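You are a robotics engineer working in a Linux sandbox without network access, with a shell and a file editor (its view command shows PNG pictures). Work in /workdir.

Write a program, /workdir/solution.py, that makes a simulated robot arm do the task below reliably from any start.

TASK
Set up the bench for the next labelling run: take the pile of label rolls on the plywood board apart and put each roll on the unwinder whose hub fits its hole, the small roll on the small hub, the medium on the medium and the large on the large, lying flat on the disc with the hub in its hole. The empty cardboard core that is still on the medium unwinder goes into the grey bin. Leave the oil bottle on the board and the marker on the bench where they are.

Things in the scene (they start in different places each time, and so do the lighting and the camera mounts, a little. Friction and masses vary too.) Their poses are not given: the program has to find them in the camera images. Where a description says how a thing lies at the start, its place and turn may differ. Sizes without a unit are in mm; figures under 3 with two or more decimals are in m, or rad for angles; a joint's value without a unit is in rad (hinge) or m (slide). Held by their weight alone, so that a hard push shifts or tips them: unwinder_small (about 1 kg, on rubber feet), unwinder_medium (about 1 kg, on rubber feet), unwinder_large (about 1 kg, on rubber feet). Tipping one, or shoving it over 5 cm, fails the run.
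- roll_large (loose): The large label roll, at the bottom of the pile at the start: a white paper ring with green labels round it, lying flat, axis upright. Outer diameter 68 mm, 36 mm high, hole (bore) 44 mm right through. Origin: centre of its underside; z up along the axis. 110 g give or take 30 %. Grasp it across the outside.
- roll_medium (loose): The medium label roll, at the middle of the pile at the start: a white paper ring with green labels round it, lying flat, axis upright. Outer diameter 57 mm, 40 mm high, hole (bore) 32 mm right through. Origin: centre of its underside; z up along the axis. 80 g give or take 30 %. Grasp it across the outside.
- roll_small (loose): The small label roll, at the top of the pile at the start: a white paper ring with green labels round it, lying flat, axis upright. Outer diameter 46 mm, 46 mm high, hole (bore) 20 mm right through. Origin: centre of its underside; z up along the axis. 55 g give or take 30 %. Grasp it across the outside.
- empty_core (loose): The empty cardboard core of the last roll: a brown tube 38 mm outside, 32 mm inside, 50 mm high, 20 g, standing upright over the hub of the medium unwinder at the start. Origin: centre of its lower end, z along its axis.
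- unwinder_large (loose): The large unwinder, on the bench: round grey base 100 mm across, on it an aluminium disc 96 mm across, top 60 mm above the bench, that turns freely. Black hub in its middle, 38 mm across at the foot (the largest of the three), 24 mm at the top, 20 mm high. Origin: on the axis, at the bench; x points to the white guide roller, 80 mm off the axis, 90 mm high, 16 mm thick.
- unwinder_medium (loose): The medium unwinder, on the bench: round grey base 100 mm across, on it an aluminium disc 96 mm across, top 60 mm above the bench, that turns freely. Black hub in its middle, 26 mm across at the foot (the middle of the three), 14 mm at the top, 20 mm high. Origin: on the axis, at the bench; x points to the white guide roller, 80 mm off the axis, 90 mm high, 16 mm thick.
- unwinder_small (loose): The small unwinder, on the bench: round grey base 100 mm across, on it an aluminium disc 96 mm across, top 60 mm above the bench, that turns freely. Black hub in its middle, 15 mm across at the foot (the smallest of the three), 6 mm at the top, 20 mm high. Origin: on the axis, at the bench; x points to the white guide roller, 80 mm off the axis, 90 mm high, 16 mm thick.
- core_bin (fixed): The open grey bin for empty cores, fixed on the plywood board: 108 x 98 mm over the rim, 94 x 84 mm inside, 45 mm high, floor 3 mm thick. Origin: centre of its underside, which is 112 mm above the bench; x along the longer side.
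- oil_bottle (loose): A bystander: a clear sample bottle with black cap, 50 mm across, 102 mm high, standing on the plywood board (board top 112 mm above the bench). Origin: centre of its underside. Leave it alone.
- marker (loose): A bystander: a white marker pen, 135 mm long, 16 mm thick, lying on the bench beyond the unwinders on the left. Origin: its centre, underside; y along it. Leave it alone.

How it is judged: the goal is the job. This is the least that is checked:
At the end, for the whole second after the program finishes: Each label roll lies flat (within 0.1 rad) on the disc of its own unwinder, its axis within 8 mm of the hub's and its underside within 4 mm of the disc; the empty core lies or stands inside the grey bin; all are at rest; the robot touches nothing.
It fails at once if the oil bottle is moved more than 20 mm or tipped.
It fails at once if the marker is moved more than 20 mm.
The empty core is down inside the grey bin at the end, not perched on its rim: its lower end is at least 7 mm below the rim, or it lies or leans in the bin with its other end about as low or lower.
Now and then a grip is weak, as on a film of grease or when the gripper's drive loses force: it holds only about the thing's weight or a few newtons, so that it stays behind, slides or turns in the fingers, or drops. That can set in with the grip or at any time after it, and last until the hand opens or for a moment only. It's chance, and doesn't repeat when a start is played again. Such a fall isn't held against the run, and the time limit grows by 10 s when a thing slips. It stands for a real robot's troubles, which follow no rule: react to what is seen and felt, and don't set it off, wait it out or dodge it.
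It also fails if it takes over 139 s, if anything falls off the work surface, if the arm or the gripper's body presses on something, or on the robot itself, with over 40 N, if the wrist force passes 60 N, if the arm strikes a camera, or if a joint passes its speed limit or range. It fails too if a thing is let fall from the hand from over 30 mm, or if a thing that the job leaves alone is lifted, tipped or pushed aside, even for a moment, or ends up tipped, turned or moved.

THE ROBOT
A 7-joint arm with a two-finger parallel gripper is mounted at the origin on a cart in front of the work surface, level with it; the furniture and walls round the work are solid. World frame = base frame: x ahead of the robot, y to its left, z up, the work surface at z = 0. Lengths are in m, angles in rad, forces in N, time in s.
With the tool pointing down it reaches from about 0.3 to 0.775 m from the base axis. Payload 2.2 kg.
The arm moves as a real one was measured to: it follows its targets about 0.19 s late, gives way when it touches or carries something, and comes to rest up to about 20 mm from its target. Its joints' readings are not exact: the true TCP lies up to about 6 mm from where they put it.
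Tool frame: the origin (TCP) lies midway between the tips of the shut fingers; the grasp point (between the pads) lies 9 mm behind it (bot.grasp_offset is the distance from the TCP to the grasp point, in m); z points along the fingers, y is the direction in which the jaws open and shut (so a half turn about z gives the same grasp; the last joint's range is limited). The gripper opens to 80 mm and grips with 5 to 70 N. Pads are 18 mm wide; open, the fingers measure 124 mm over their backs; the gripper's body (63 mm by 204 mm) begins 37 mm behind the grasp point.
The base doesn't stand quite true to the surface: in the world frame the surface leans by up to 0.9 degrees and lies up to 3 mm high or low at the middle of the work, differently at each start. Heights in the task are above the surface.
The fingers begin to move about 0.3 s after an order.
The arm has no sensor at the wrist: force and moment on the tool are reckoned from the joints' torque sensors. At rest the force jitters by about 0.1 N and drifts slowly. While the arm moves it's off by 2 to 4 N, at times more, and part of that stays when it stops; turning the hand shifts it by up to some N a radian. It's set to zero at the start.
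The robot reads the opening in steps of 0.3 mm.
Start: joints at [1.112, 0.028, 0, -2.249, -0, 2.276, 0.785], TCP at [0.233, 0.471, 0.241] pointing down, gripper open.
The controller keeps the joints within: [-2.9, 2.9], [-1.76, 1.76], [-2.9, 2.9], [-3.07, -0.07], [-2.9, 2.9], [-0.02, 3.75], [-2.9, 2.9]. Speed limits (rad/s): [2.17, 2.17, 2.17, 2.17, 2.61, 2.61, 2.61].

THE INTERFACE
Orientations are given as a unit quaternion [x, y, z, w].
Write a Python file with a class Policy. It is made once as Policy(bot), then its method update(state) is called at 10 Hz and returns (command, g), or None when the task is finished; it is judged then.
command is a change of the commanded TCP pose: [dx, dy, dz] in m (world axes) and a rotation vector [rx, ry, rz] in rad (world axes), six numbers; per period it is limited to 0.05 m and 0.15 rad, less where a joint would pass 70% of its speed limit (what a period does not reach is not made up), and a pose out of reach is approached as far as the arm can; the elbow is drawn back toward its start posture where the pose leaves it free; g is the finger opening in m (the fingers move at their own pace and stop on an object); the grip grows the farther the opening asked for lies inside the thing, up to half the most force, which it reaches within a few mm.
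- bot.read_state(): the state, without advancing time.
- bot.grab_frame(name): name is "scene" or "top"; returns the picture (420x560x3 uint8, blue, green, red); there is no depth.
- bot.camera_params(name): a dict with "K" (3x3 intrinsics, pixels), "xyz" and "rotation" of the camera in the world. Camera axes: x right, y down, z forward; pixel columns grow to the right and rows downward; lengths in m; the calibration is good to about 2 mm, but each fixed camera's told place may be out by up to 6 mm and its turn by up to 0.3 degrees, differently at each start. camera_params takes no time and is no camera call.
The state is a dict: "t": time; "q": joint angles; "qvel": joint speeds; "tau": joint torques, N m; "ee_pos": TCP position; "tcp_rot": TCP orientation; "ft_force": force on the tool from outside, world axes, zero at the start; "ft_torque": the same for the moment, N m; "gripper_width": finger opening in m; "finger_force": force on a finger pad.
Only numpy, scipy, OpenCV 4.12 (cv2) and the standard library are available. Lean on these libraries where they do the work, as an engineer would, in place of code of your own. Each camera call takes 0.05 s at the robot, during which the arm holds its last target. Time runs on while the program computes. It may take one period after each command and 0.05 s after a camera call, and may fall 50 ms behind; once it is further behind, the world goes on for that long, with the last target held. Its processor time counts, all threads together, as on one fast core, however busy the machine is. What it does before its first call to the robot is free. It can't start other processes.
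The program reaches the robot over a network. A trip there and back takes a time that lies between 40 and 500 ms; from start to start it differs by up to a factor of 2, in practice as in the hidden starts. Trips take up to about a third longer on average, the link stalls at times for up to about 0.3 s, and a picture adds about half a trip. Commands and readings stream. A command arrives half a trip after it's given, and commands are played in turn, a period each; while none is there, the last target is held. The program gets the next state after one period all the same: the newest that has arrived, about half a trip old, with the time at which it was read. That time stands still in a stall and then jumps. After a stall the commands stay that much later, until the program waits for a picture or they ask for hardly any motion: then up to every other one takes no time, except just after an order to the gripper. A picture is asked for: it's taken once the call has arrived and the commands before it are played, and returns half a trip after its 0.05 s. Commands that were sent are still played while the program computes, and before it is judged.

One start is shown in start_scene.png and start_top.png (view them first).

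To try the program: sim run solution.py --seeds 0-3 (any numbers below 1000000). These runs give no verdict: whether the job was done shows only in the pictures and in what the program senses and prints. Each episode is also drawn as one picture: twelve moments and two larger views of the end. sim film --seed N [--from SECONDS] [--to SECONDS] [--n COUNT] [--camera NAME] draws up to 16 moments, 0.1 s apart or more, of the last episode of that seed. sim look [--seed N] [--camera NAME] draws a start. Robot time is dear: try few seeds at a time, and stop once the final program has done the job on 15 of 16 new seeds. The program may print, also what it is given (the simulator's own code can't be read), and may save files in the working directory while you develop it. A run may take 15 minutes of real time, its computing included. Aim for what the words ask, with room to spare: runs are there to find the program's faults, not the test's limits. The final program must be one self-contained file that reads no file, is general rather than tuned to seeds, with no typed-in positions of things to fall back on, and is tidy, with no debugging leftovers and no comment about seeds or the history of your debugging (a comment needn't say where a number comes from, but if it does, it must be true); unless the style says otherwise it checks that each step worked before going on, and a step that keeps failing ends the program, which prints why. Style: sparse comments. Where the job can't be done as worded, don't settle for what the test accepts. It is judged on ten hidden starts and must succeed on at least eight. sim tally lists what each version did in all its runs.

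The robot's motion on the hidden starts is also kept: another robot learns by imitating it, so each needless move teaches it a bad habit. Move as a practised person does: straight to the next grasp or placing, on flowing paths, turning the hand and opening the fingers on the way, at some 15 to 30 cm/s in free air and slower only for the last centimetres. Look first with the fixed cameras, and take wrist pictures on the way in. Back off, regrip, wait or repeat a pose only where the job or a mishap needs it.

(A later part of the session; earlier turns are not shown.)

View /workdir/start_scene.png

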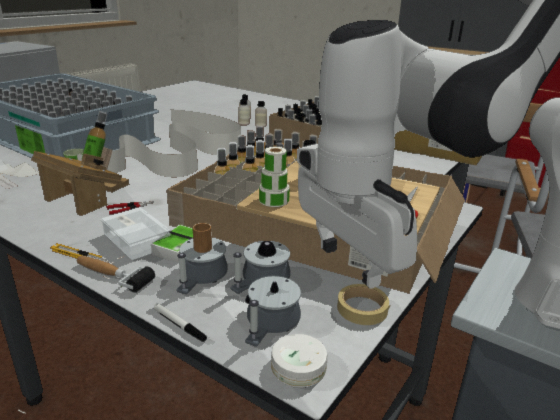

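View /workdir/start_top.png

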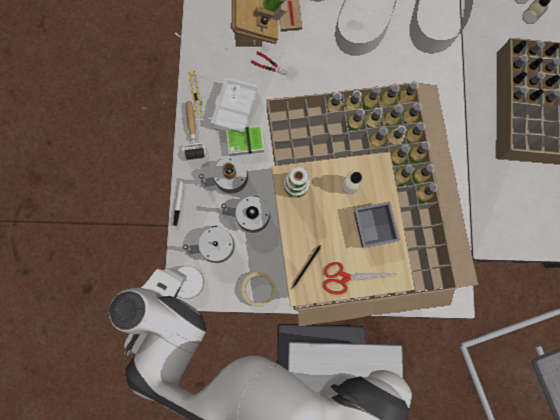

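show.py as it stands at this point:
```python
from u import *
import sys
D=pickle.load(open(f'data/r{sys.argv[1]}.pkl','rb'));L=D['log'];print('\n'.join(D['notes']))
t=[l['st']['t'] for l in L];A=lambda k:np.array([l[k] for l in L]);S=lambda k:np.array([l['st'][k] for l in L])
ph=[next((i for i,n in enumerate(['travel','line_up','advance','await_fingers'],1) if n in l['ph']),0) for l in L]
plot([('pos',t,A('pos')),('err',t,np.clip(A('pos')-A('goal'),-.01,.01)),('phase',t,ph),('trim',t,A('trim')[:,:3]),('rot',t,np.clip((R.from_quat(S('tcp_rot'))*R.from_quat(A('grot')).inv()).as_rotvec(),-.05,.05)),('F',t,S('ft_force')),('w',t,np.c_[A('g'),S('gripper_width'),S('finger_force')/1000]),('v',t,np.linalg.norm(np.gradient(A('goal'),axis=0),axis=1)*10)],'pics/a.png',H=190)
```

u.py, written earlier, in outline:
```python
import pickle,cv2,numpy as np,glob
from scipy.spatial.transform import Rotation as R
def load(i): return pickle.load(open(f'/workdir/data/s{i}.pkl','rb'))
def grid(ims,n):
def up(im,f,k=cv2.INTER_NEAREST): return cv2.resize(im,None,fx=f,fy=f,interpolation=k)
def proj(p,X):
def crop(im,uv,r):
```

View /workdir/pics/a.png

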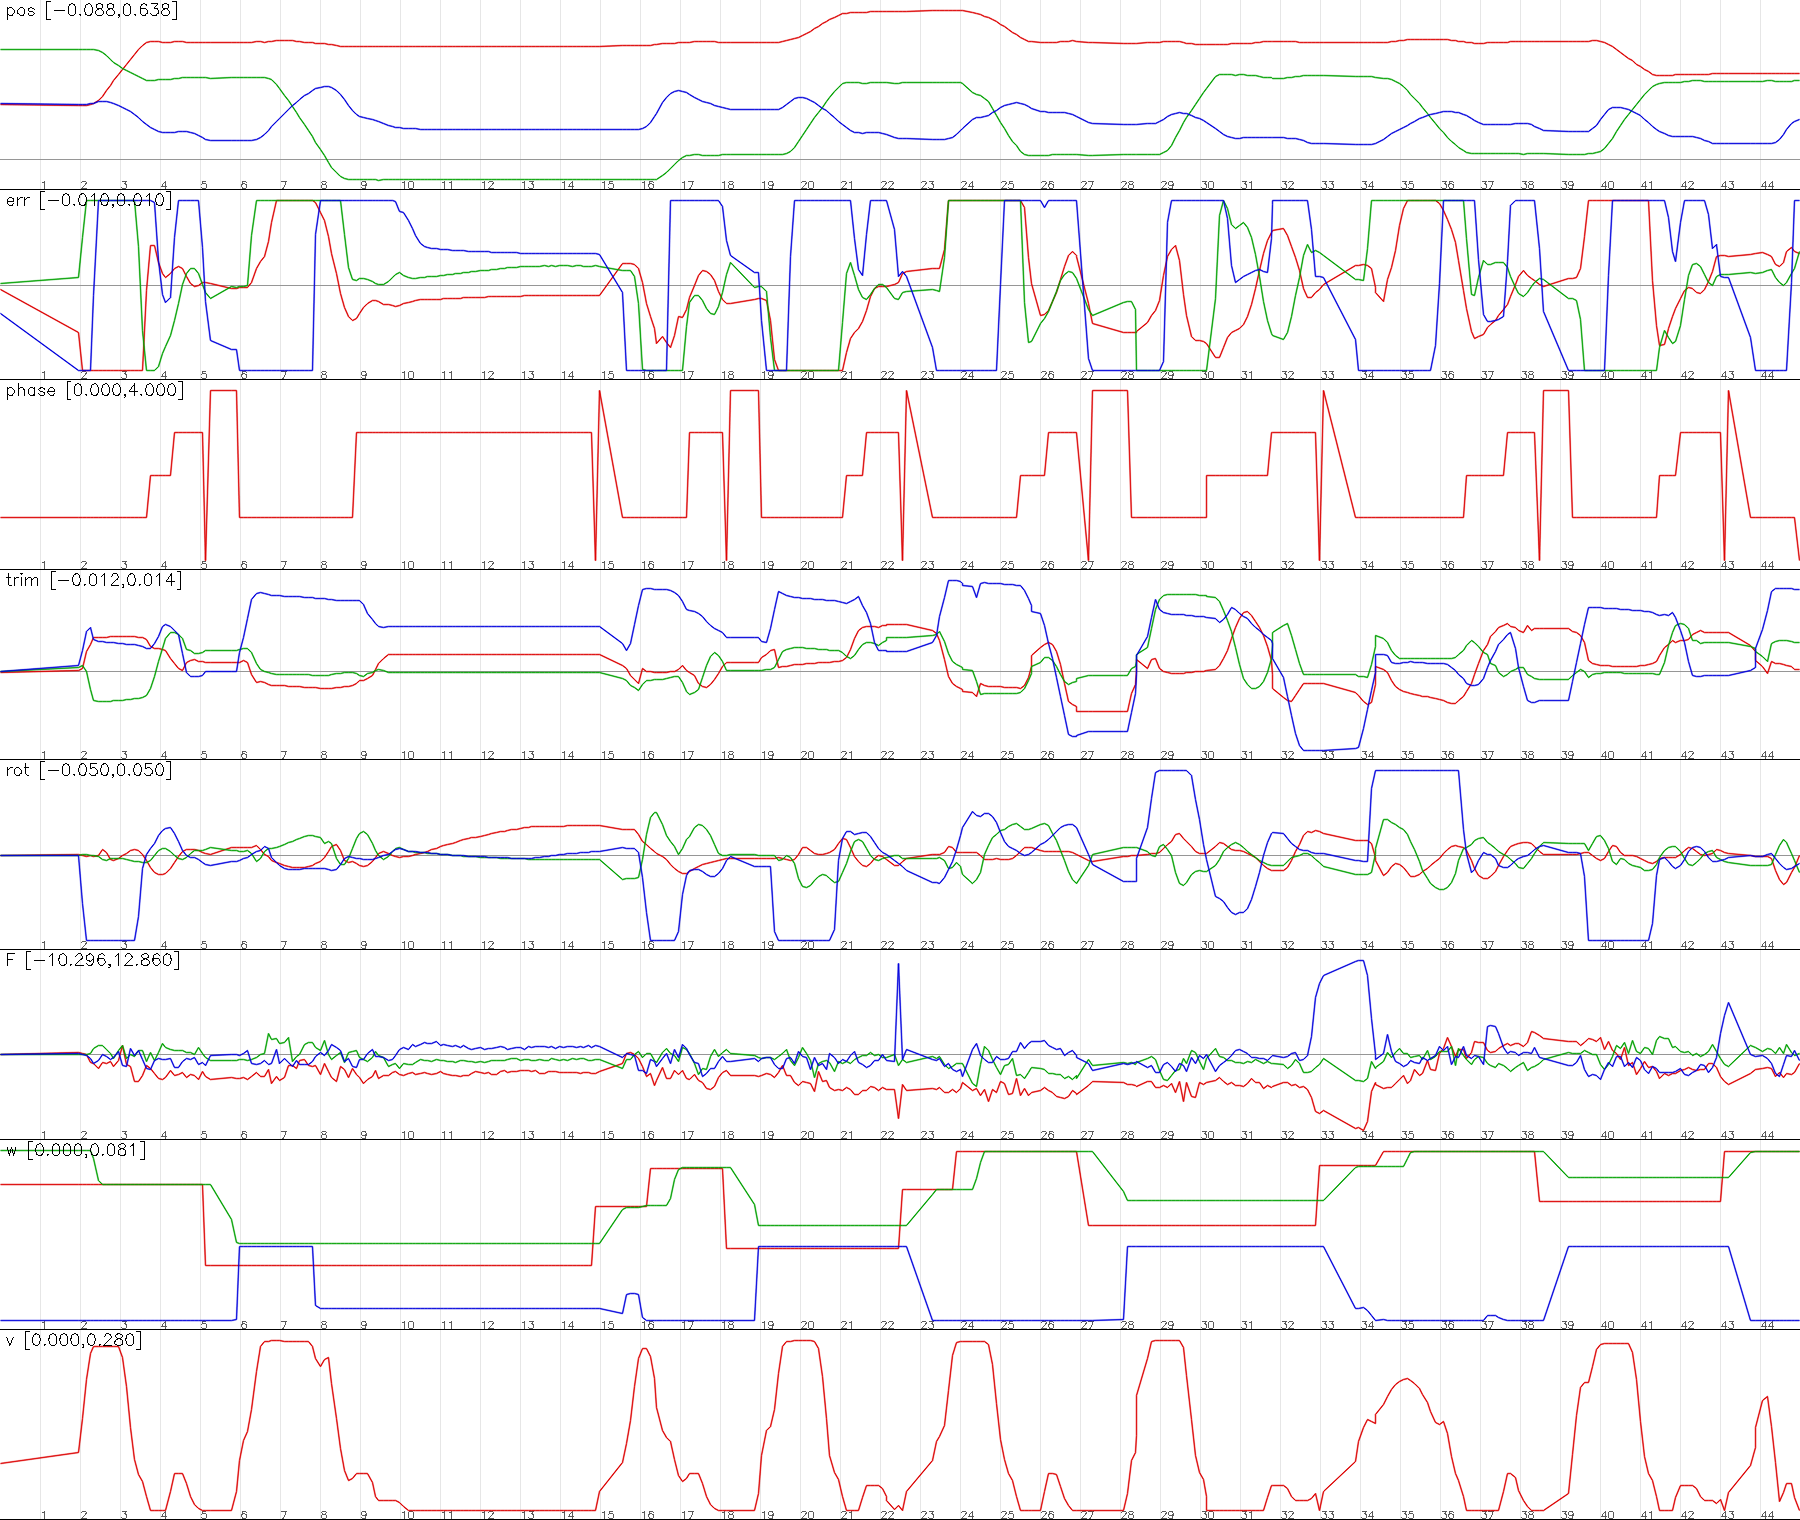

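View /workdir/pics/film_25_0.png

```bash
cd /workdir; python3 show.py 1 | grep -v 'sight core'; python3 show.py 2| grep -v 'sight core'; python3 - <<'E'
from u import *
np.set_printoptions(precision=1)
L=pickle.load(open('data/r0.pkl','rb'))['log']
for l in L:
    if 24.8<l['st']['t']<27.3 or 3.2<l['st']['t']<5.3: print('%.3f'%l['st']['t'],l['ph'][-2][:5],(l['goal']+l['trim'][:3]+l['lead'][:3])*1000,l['pos']*1000,l['lead'][:3]*1000,l['st']['qvel']*100)
E
```

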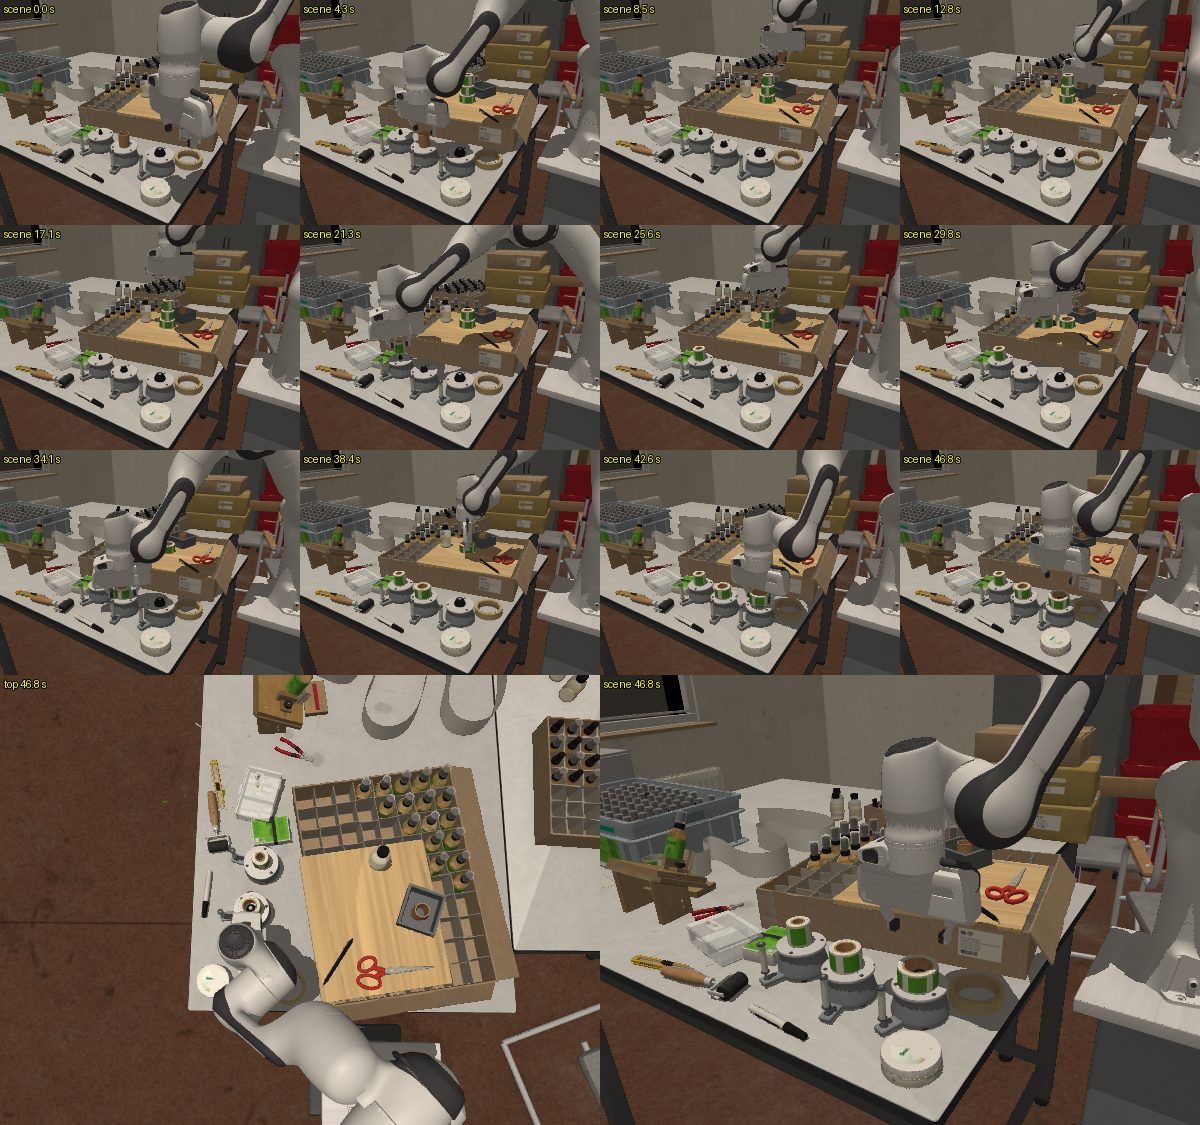

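```text
      obs top [0.236 0.473 0.529] [-1.874  1.638]
      obs scene [0.232 0.471 0.238] [0.033 3.622]
  0.0 sight small top 0.759 [-0.061 -0.638  0.   ]
      obs scene [0.381 0.352 0.06 ] [-0.768 -3.194]
      obs scene [0.513 0.352 0.063] [0.151 0.332]
  0.0 pose [0.631 0.296 0.087] [-0.175  0.   ] 6.377 [ 0.021 -0.019 -0.019]
      obs scene [0.63  0.296 0.082] [1.036 0.981]
      obs top [0.635 0.294 0.373] [-0.971  0.646]
  6.2 grip 0.037 34.998 [-0.18  -0.812 -6.086]
  6.2 pose [0.471 0.089 0.136] [2.269 0.   ] 7.648 [ 0.002 -0.021 -0.021]
 11.2 placed True [0.273 0.522 1.237] [ 2.369  0.    -4.909]
      obs top [0.474 0.087 0.429] [0.204 0.443]
      obs scene [0.633 0.293 0.061] [0.039 0.466]
 11.3 sight small scene -0.012 [-29.893  37.309   0.   ]
 11.3 sight small top 0.777 [-0.137 -0.044  0.   ]
 11.9 pose [ 0.469 -0.073  0.209] [2.269 0.   ] 0.062 [0.067 0.021 0.021]
      obs scene [ 0.468 -0.072  0.212] [-0.404  0.755]
      obs top [ 0.472 -0.074  0.503] [0.163 0.567]
 15.2 grip 0.045 34.993 [-0.277  0.646  2.531]
 15.2 pose [0.515 0.35  0.086] [2.269 0.   ] 0.000 [0.026 0.026 0.026]
 20.7 placed True [ 0.587  0.067 -2.07 ] [-1.169 -0.     0.568]
      obs top [0.519 0.352 0.375] [-0.151 -0.263]
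 20.8 sight small scene 0.481 [-0.567  0.625  0.   ]
 20.8 sight medium scene 0.568 [ 0.793 -0.818  0.   ]
 20.8 sight medium top 0.811 [-0.161 -0.217 -0.   ]
 21.4 pose [ 0.47  -0.074  0.165] [2.269 0.   ] 0.060 [0.053 0.017 0.017]
      obs top [ 0.473 -0.077  0.453] [-0.354  0.163]
 25.1 sight small scene 0.594 [-0.618  0.687  0.   ]
 25.1 sight small top 0.748 [ 1.729 -2.525  0.   ]
 25.8 grip 0.055 34.970 [-0.791 -0.439 -3.157]
 25.8 pose [0.633 0.292 0.075] [-2.618  0.   ] 9.499 [ 0.009 -0.031 -0.037]
 30.3 placed True [ 1.983  1.562 -2.096] [-0.389  0.    -6.313]
      obs top [0.638 0.294 0.364] [ 0.06  -0.217]
 30.4 sight medium scene 0.364 [-1.62   6.737  0.   ]
 30.4 sight large scene 0.553 [-0.437 -0.276  0.   ]
 30.4 sight large top 0.846 [-0.267 -0.425  0.   ]
 31.0 pose [ 0.468 -0.074  0.127] [2.269 0.   ] 0.637 [0.015 0.015 0.015]
      obs scene [ 0.468 -0.073  0.122] [-0.227 -0.219]
      obs top [ 0.473 -0.076  0.413] [-0.164 -0.046]
 35.6 sight small scene 0.594 [-1.913  2.624  0.   ]
 35.6 sight small top 0.765 [ 1.927 -2.595  0.   ]
 35.6 sight medium scene 0.609 [-0.531  5.752  0.   ]
 35.6 sight medium top 0.769 [ 1.575 -3.262  0.   ]
 36.3 grip 0.068 35.002 [ 0.385 -0.496 -4.676]
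 36.3 pose [0.384 0.348 0.072] [2.094 0.   ] 0.329 [0.012 0.01  0.01 ]
 40.4 placed True [ 3.184  1.772 -1.186] [ 0.619 -0.    -8.404]
      obs top [0.392 0.352 0.362] [-0.135 -0.303]
 40.5 sight large scene 0.589 [4.123 3.189 0.   ]
      obs top [0.236 0.473 0.529] [ 0.388 -2.715]
      obs scene [0.233 0.47  0.238] [3.013 7.194]
  0.0 sight small top 0.684 [-0.675 -0.947  0.   ]
      obs scene [0.629 0.318 0.06 ] [-0.931 -1.218]
      obs scene [0.375 0.321 0.061] [-1.021 -0.17 ]
  0.0 pose [0.511 0.356 0.086] [1.571 0.   ] 0.433 [0.026 0.026 0.026]
      obs top [0.516 0.353 0.371] [-0.183 -0.365]
  6.0 grip 0.037 34.924 [ 0.188 -0.222 -6.332]
  6.0 pose [0.571 0.128 0.134] [1.92 0.  ] 6.501 [ 0.01  -0.023 -0.023]
 12.2 placed True [-0.557  1.196 -2.372] [ 0.492 -0.    -6.397]
      obs top [0.576 0.123 0.423] [0.171 0.475]
      obs scene [0.51  0.355 0.061] [-0.063 -0.373]
 12.3 sight small scene 0.468 [-6.548 16.131  0.   ]
 12.3 sight small top 0.725 [-0.203 -0.191  0.   ]
 12.9 pose [ 0.541 -0.079  0.209] [1.92 0.  ] 0.102 [0.037 0.021 0.021]
      obs scene [ 0.54  -0.076  0.206] [-0.172  1.094]
      obs top [ 0.544 -0.08   0.497] [0.22  0.108]
 16.5 grip 0.045 34.978 [-0.962  2.243 -3.137]
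 16.5 pose [0.375 0.323 0.079] [1.92 0.  ] 0.027 [0.019 0.019 0.019]
 21.6 placed True [0.383 1.781 2.429] [-2.283  0.    -5.214]
      obs top [0.377 0.324 0.373] [-0.116 -0.211]
 21.7 sight small scene 0.491 [1.994 0.54  0.   ]
 21.7 sight medium scene 0.017 [-34.004  32.287   0.   ]
 21.7 sight medium top 0.734 [ 0.424 -1.87   0.   ]
 22.4 pose [ 0.543 -0.08   0.165] [1.396 0.   ] 0.623 [0.013 0.013 0.013]
      obs top [ 0.55  -0.084  0.449] [0.032 0.218]
 26.4 sight small scene 0.569 [1.252 1.097 0.   ]
 26.4 sight small top 0.807 [ 0.159 -2.571  0.   ]
 27.2 grip 0.055 34.760 [ 1.202 -0.976 -7.511]
 27.2 pose [0.51  0.354 0.072] [1.92 0.  ] 0.568 [0.012 0.01  0.01 ]
 32.5 placed True [-1.869  0.057  2.984] [  0.691  -0.    -10.697]
      obs top [0.513 0.356 0.366] [-0.156 -0.149]
 32.6 sight medium scene 0.534 [-0.352  0.172  0.   ]
 32.6 sight large scene 0.584 [-3.476  9.628  0.   ]
 32.6 sight large top 0.744 [ 4.192 -9.708  0.   ]
 33.3 pose [ 0.543 -0.079  0.127] [-3.142  0.   ] 18.626 [-0.007 -0.045 -0.045]
      obs top [ 0.544 -0.083  0.409] [0.006 0.057]
 37.2 sight small scene 0.559 [-0.098  2.641  0.   ]
 37.2 sight small top 0.807 [ 0.109 -2.629  0.   ]
 37.2 sight medium scene 0.591 [-1.237 -0.319  0.   ]
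 37.2 sight medium top 0.722 [ 0.593 -1.455  0.   ]
 38.1 grip 0.066 34.875 [-3.427  0.122 -9.205]
 38.1 pose [0.626 0.316 0.067] [-2.793  0.   ] 3.523 [0.001 0.001 0.001]
 42.5 placed True [2.434 0.156 3.198] [ -3.424  -0.    -12.97 ]
      obs top [0.632 0.316 0.362] [-0.014 -0.054]
 42.5 sight large scene 0.290 [1.742 2.339 0.   ]
3.250 trave [506.5 348.6 147.4] [426.1 372.9 202.8] [4.4 2.2 0.9] [-34.6  42.6  -3.1  28.9  10.6  14.3 -81.2]
3.358 trave [509.7 347.2 137.4] [448.9 362.8 190.5] [4.2 2.2 0.8] [-36.8  46.6   0.   31.2  10.6  15.3 -83.2]
3.450 trave [508.7 346.6 129.8] [467.7 353.7 178.6] [ 3.1  1.6 -0.4] [-34.2  49.2  -0.   31.9   8.9  16.  -77.1]
3.558 trave [507.5 346.1 123.2] [487.1 343.8 163.2] [ 1.9  1.  -1.6] [-25.9  46.7  -0.   28.1   6.6  16.4 -43.7]
3.658 trave [506.4 345.5 117.6] [499.5 337.7 148.9] [ 1.2  0.1 -2.7] [-16.   38.7   3.2  19.4   2.3  16.8 -18.5]
3.758 line_ [505.5 346.3 117.8] [504.9 336.  136.1] [ 1.4 -0.2 -2.3] [-7.4 26.8  6.7  9.1  0.1 14.  -2.7]
3.858 line_ [505.4 347.9 118.9] [504.8 337.5 126.3] [ 1.6 -0.5 -2. ] [-1.7 16.1  6.8  1.7 -0.  11.1 -0.1]
3.958 line_ [505.4 350.3 120.4] [502.8 339.6 119.4] [ 1.7 -0.5 -1.7] [-0.5 10.1  5.2  0.  -0.1  7.5 -0. ]
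4.058 line_ [505.4 352.5 122.3] [501.5 341.1 115.4] [ 1.8 -0.4 -1.4] [-0.9  4.5  3.3 -0.2 -0.   4.3  0.1]
4.142 line_ [505.3 354.1 123. ] [501.1 342.  114.4] [ 1.8 -0.3 -1. ] [-1.4  0.3  2.5 -0.   0.1  1.7 -0.1]
4.258 line_ [504.1 355.2 122.9] [501.5 343.3 115. ] [ 1.9 -0.3 -0.7] [-2.  -0.1  2.8  1.9 -0.1  1.7  2.7]
4.358 advan [503.  354.8 114.7] [502.  345.1 116.1] [ 1.5 -0.6 -2.4] [-1.9 -0.2  4.   3.   0.1  1.   6.8]
4.450 advan [502.1 354.4 107.7] [502.3 347.1 117.2] [ 1.4 -0.7 -2.6] [-1.7 -0.1  4.3  3.   0.   0.3  7.5]
4.558 advan [501.7 353.8  98.7] [502.1 349.3 118. ] [ 1.4 -0.7 -2.6] [-1.5 -0.1  4.3  1.3 -0.   0.   6.5]
4.658 advan [502.9 352.1  89.7] [501.1 350.6 117.7] [ 1.4 -0.7 -2.6] [-2.5  1.7  4.8 -0.1 -0.   0.2  3.2]
4.758 advan [503.3 351.9  86.3] [500.3 351.1 115.2] [ 1.4 -0.7 -2.6] [-3.6  7.   4.5 -0.3  0.1  5.4  0.8]
4.850 advan [503.4 351.3  84.7] [499.9 351.2 110.3] [ 1.4 -0.7 -2.6] [-4.1 12.8  4.4  0.1  0.1 11.7 -0. ]
4.958 advan [503.1 351.5  84.4] [500.1 350.6 101.4] [ 1.3 -0.7 -2.6] [-4.5 17.8  3.4  0.1  0.1 17.8  0.2]
5.058 advan [503.1 351.7  84.8] [500.4 349.3  92.1] [ 1.3 -0.6 -2.4] [-4.1 16.5  2.6  0.  -0.  15.1  0.2]
5.142 pick [503.  352.   85.6] [500.5 348.3  85.8] [ 1.4 -0.6 -2.1] [-3.1 11.3  2.3  0.2  0.  10.5  0.1]
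5.258 hold [503.  352.   85.6] [500.3 347.7  81.2] [ 1.4 -0.6 -2.1] [-2.4  3.3  2.6 -0.3 -0.1  3.2 -0.1]
24.817 trave [516.9  51.4 246.8] [596.6 215.5 198.4] [ 2.7 -0.2  2.2] [-27.8 -61.9 -10.6 -64.3   7.3   0.1 -39.1]
24.917 trave [508.7  32.  243.2] [587.5 187.  209.5] [ 2.7 -0.3  2.1] [-27.5 -64.6 -13.4 -67.    6.8   0.5 -39.4]
25.017 trave [503.9  20.9 235.3] [576.8 158.2 219.5] [ 2.6 -0.4  2. ] [-25.7 -62.  -16.2 -63.6   5.1   0.1 -38.3]
25.117 trave [501.9  18.2 224.1] [565.8 130.1 228.3] [2.1 0.2 0.3] [-24.6 -57.5 -17.5 -58.4   2.9   0.1 -39.7]
25.217 trave [501.3  18.6 215.7] [554.2 103.3 235.2] [ 1.7  0.9 -1.3] [-23.7 -52.7 -18.1 -54.9   0.5   0.5 -40.3]
25.317 trave [501.   19.2 209. ] [542.1  77.6 239.8] [ 1.4  1.4 -2.6] [-23.4 -46.9 -19.1 -52.7  -0.2   5.  -41.6]
25.400 trave [501.   19.2 204.6] [532.2  57.1 241.4] [ 1.4  1.4 -2.5] [-23.5 -39.8 -18.5 -50.1   0.1  10.8 -40.5]
25.508 line_ [500.9  19.2 204.5] [520.4  34.1 239.9] [ 1.5  1.3 -2.5] [-20.1 -26.6 -13.6 -43.8  -0.   19.9 -32.1]
25.617 line_ [501.3  19.8 204. ] [511.2  19.2 233.8] [ 1.4  1.2 -2.4] [-12.2  -8.8  -4.9 -34.2  -0.   26.9 -16.7]
25.717 line_ [502.6  21.  202.7] [505.4  14.5 224.7] [ 1.4  1.1 -2.4] [ -1.5   1.8   0.2 -25.2  -0.   25.7  -3.2]
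25.783 line_ [504.3  22.  201.6] [502.4  14.6 218.9] [ 1.3  1.1 -2.3] [ -0.2   4.1   1.9 -19.1   0.   21.5   0.1]
25.783 line_ [506.   23.2 200.6] [502.4  14.6 218.9] [ 1.3  1.1 -2.3] [ -0.2   4.1   1.9 -19.1   0.   21.5   0.1]
26.008 line_ [507.2  23.7 200.4] [498.5  16.8 205.1] [ 1.2  1.  -2.3] [ 0.1  7.   1.6 -2.5  0.   7.9  0.1]
26.108 line_ [507.7  24.4 198.5] [498.7  17.3 202.6] [ 1.2  1.  -2.3] [ 0.   3.3  1.  -0.2  0.1  3.9  0.1]
26.208 advan [507.9  24.4 189.5] [499.2  18.1 201.9] [ 1.2  1.  -2.3] [-0.   1.2  1.8  0.   0.2  4.3  0. ]
26.317 advan [507.7  24.  181.2] [500.2  19.3 201.7] [ 1.2  1.  -2.3] [ 0.2  1.7  2.6 -0.1 -0.1  6.4 -0.1]
26.408 advan [506.6  23.  172.3] [501.3  20.5 201.3] [ 1.2  1.  -2.3] [-0.3  2.7  2.7  0.  -0.2  7.3 -0. ]
26.517 advan [504.5  21.8 163.8] [502.8  21.7 200.4] [ 1.2  1.  -2.3] [-0.9  3.4  2.9 -0.1  0.1  9.4 -0. ]
26.617 advan [501.5  20.6 158.6] [504.4  22.5 199.5] [ 1.2  1.  -2.2] [-1.8  3.6  2.9 -0.2 -0.   9.3 -0.1]
26.717 advan [498.5  20.2 154.1] [505.7  22.8 197.6] [ 1.1  1.  -2.2] [-2.   6.   2.3 -4.4 -0.1 17.1 -0. ]
26.800 advan [498.1  20.4 153.8] [506.1  22.7 193.5] [ 1.1  1.  -2.2] [-2.4 10.5  1.7 -7.6  0.1 21.9  0.1]
26.908 advan [497.6  20.5 153.9] [505.6  22.  185.1] [ 1.   0.9 -2.2] [-2.7 15.1  1.6 -8.7 -0.  24.5  1.6]
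26.917 advan [497.3  20.8 153.9] [505.5  22.  184.3] [ 1.   0.9 -2.2] [-2.8 15.5  1.5 -8.9  0.1 24.5  2. ]
26.917 advan [496.9  21.  153.9] [505.5  22.  184.3] [ 1.   0.9 -2.2] [-2.8 15.5  1.5 -8.9  0.1 24.5  2. ]
27.217 pick [496.6  21.5 154.7] [500.   18.4 157.6] [ 0.8  0.8 -2.1] [-2.8  9.7  1.  -6.4 -0.2  9.6  4.2]
```

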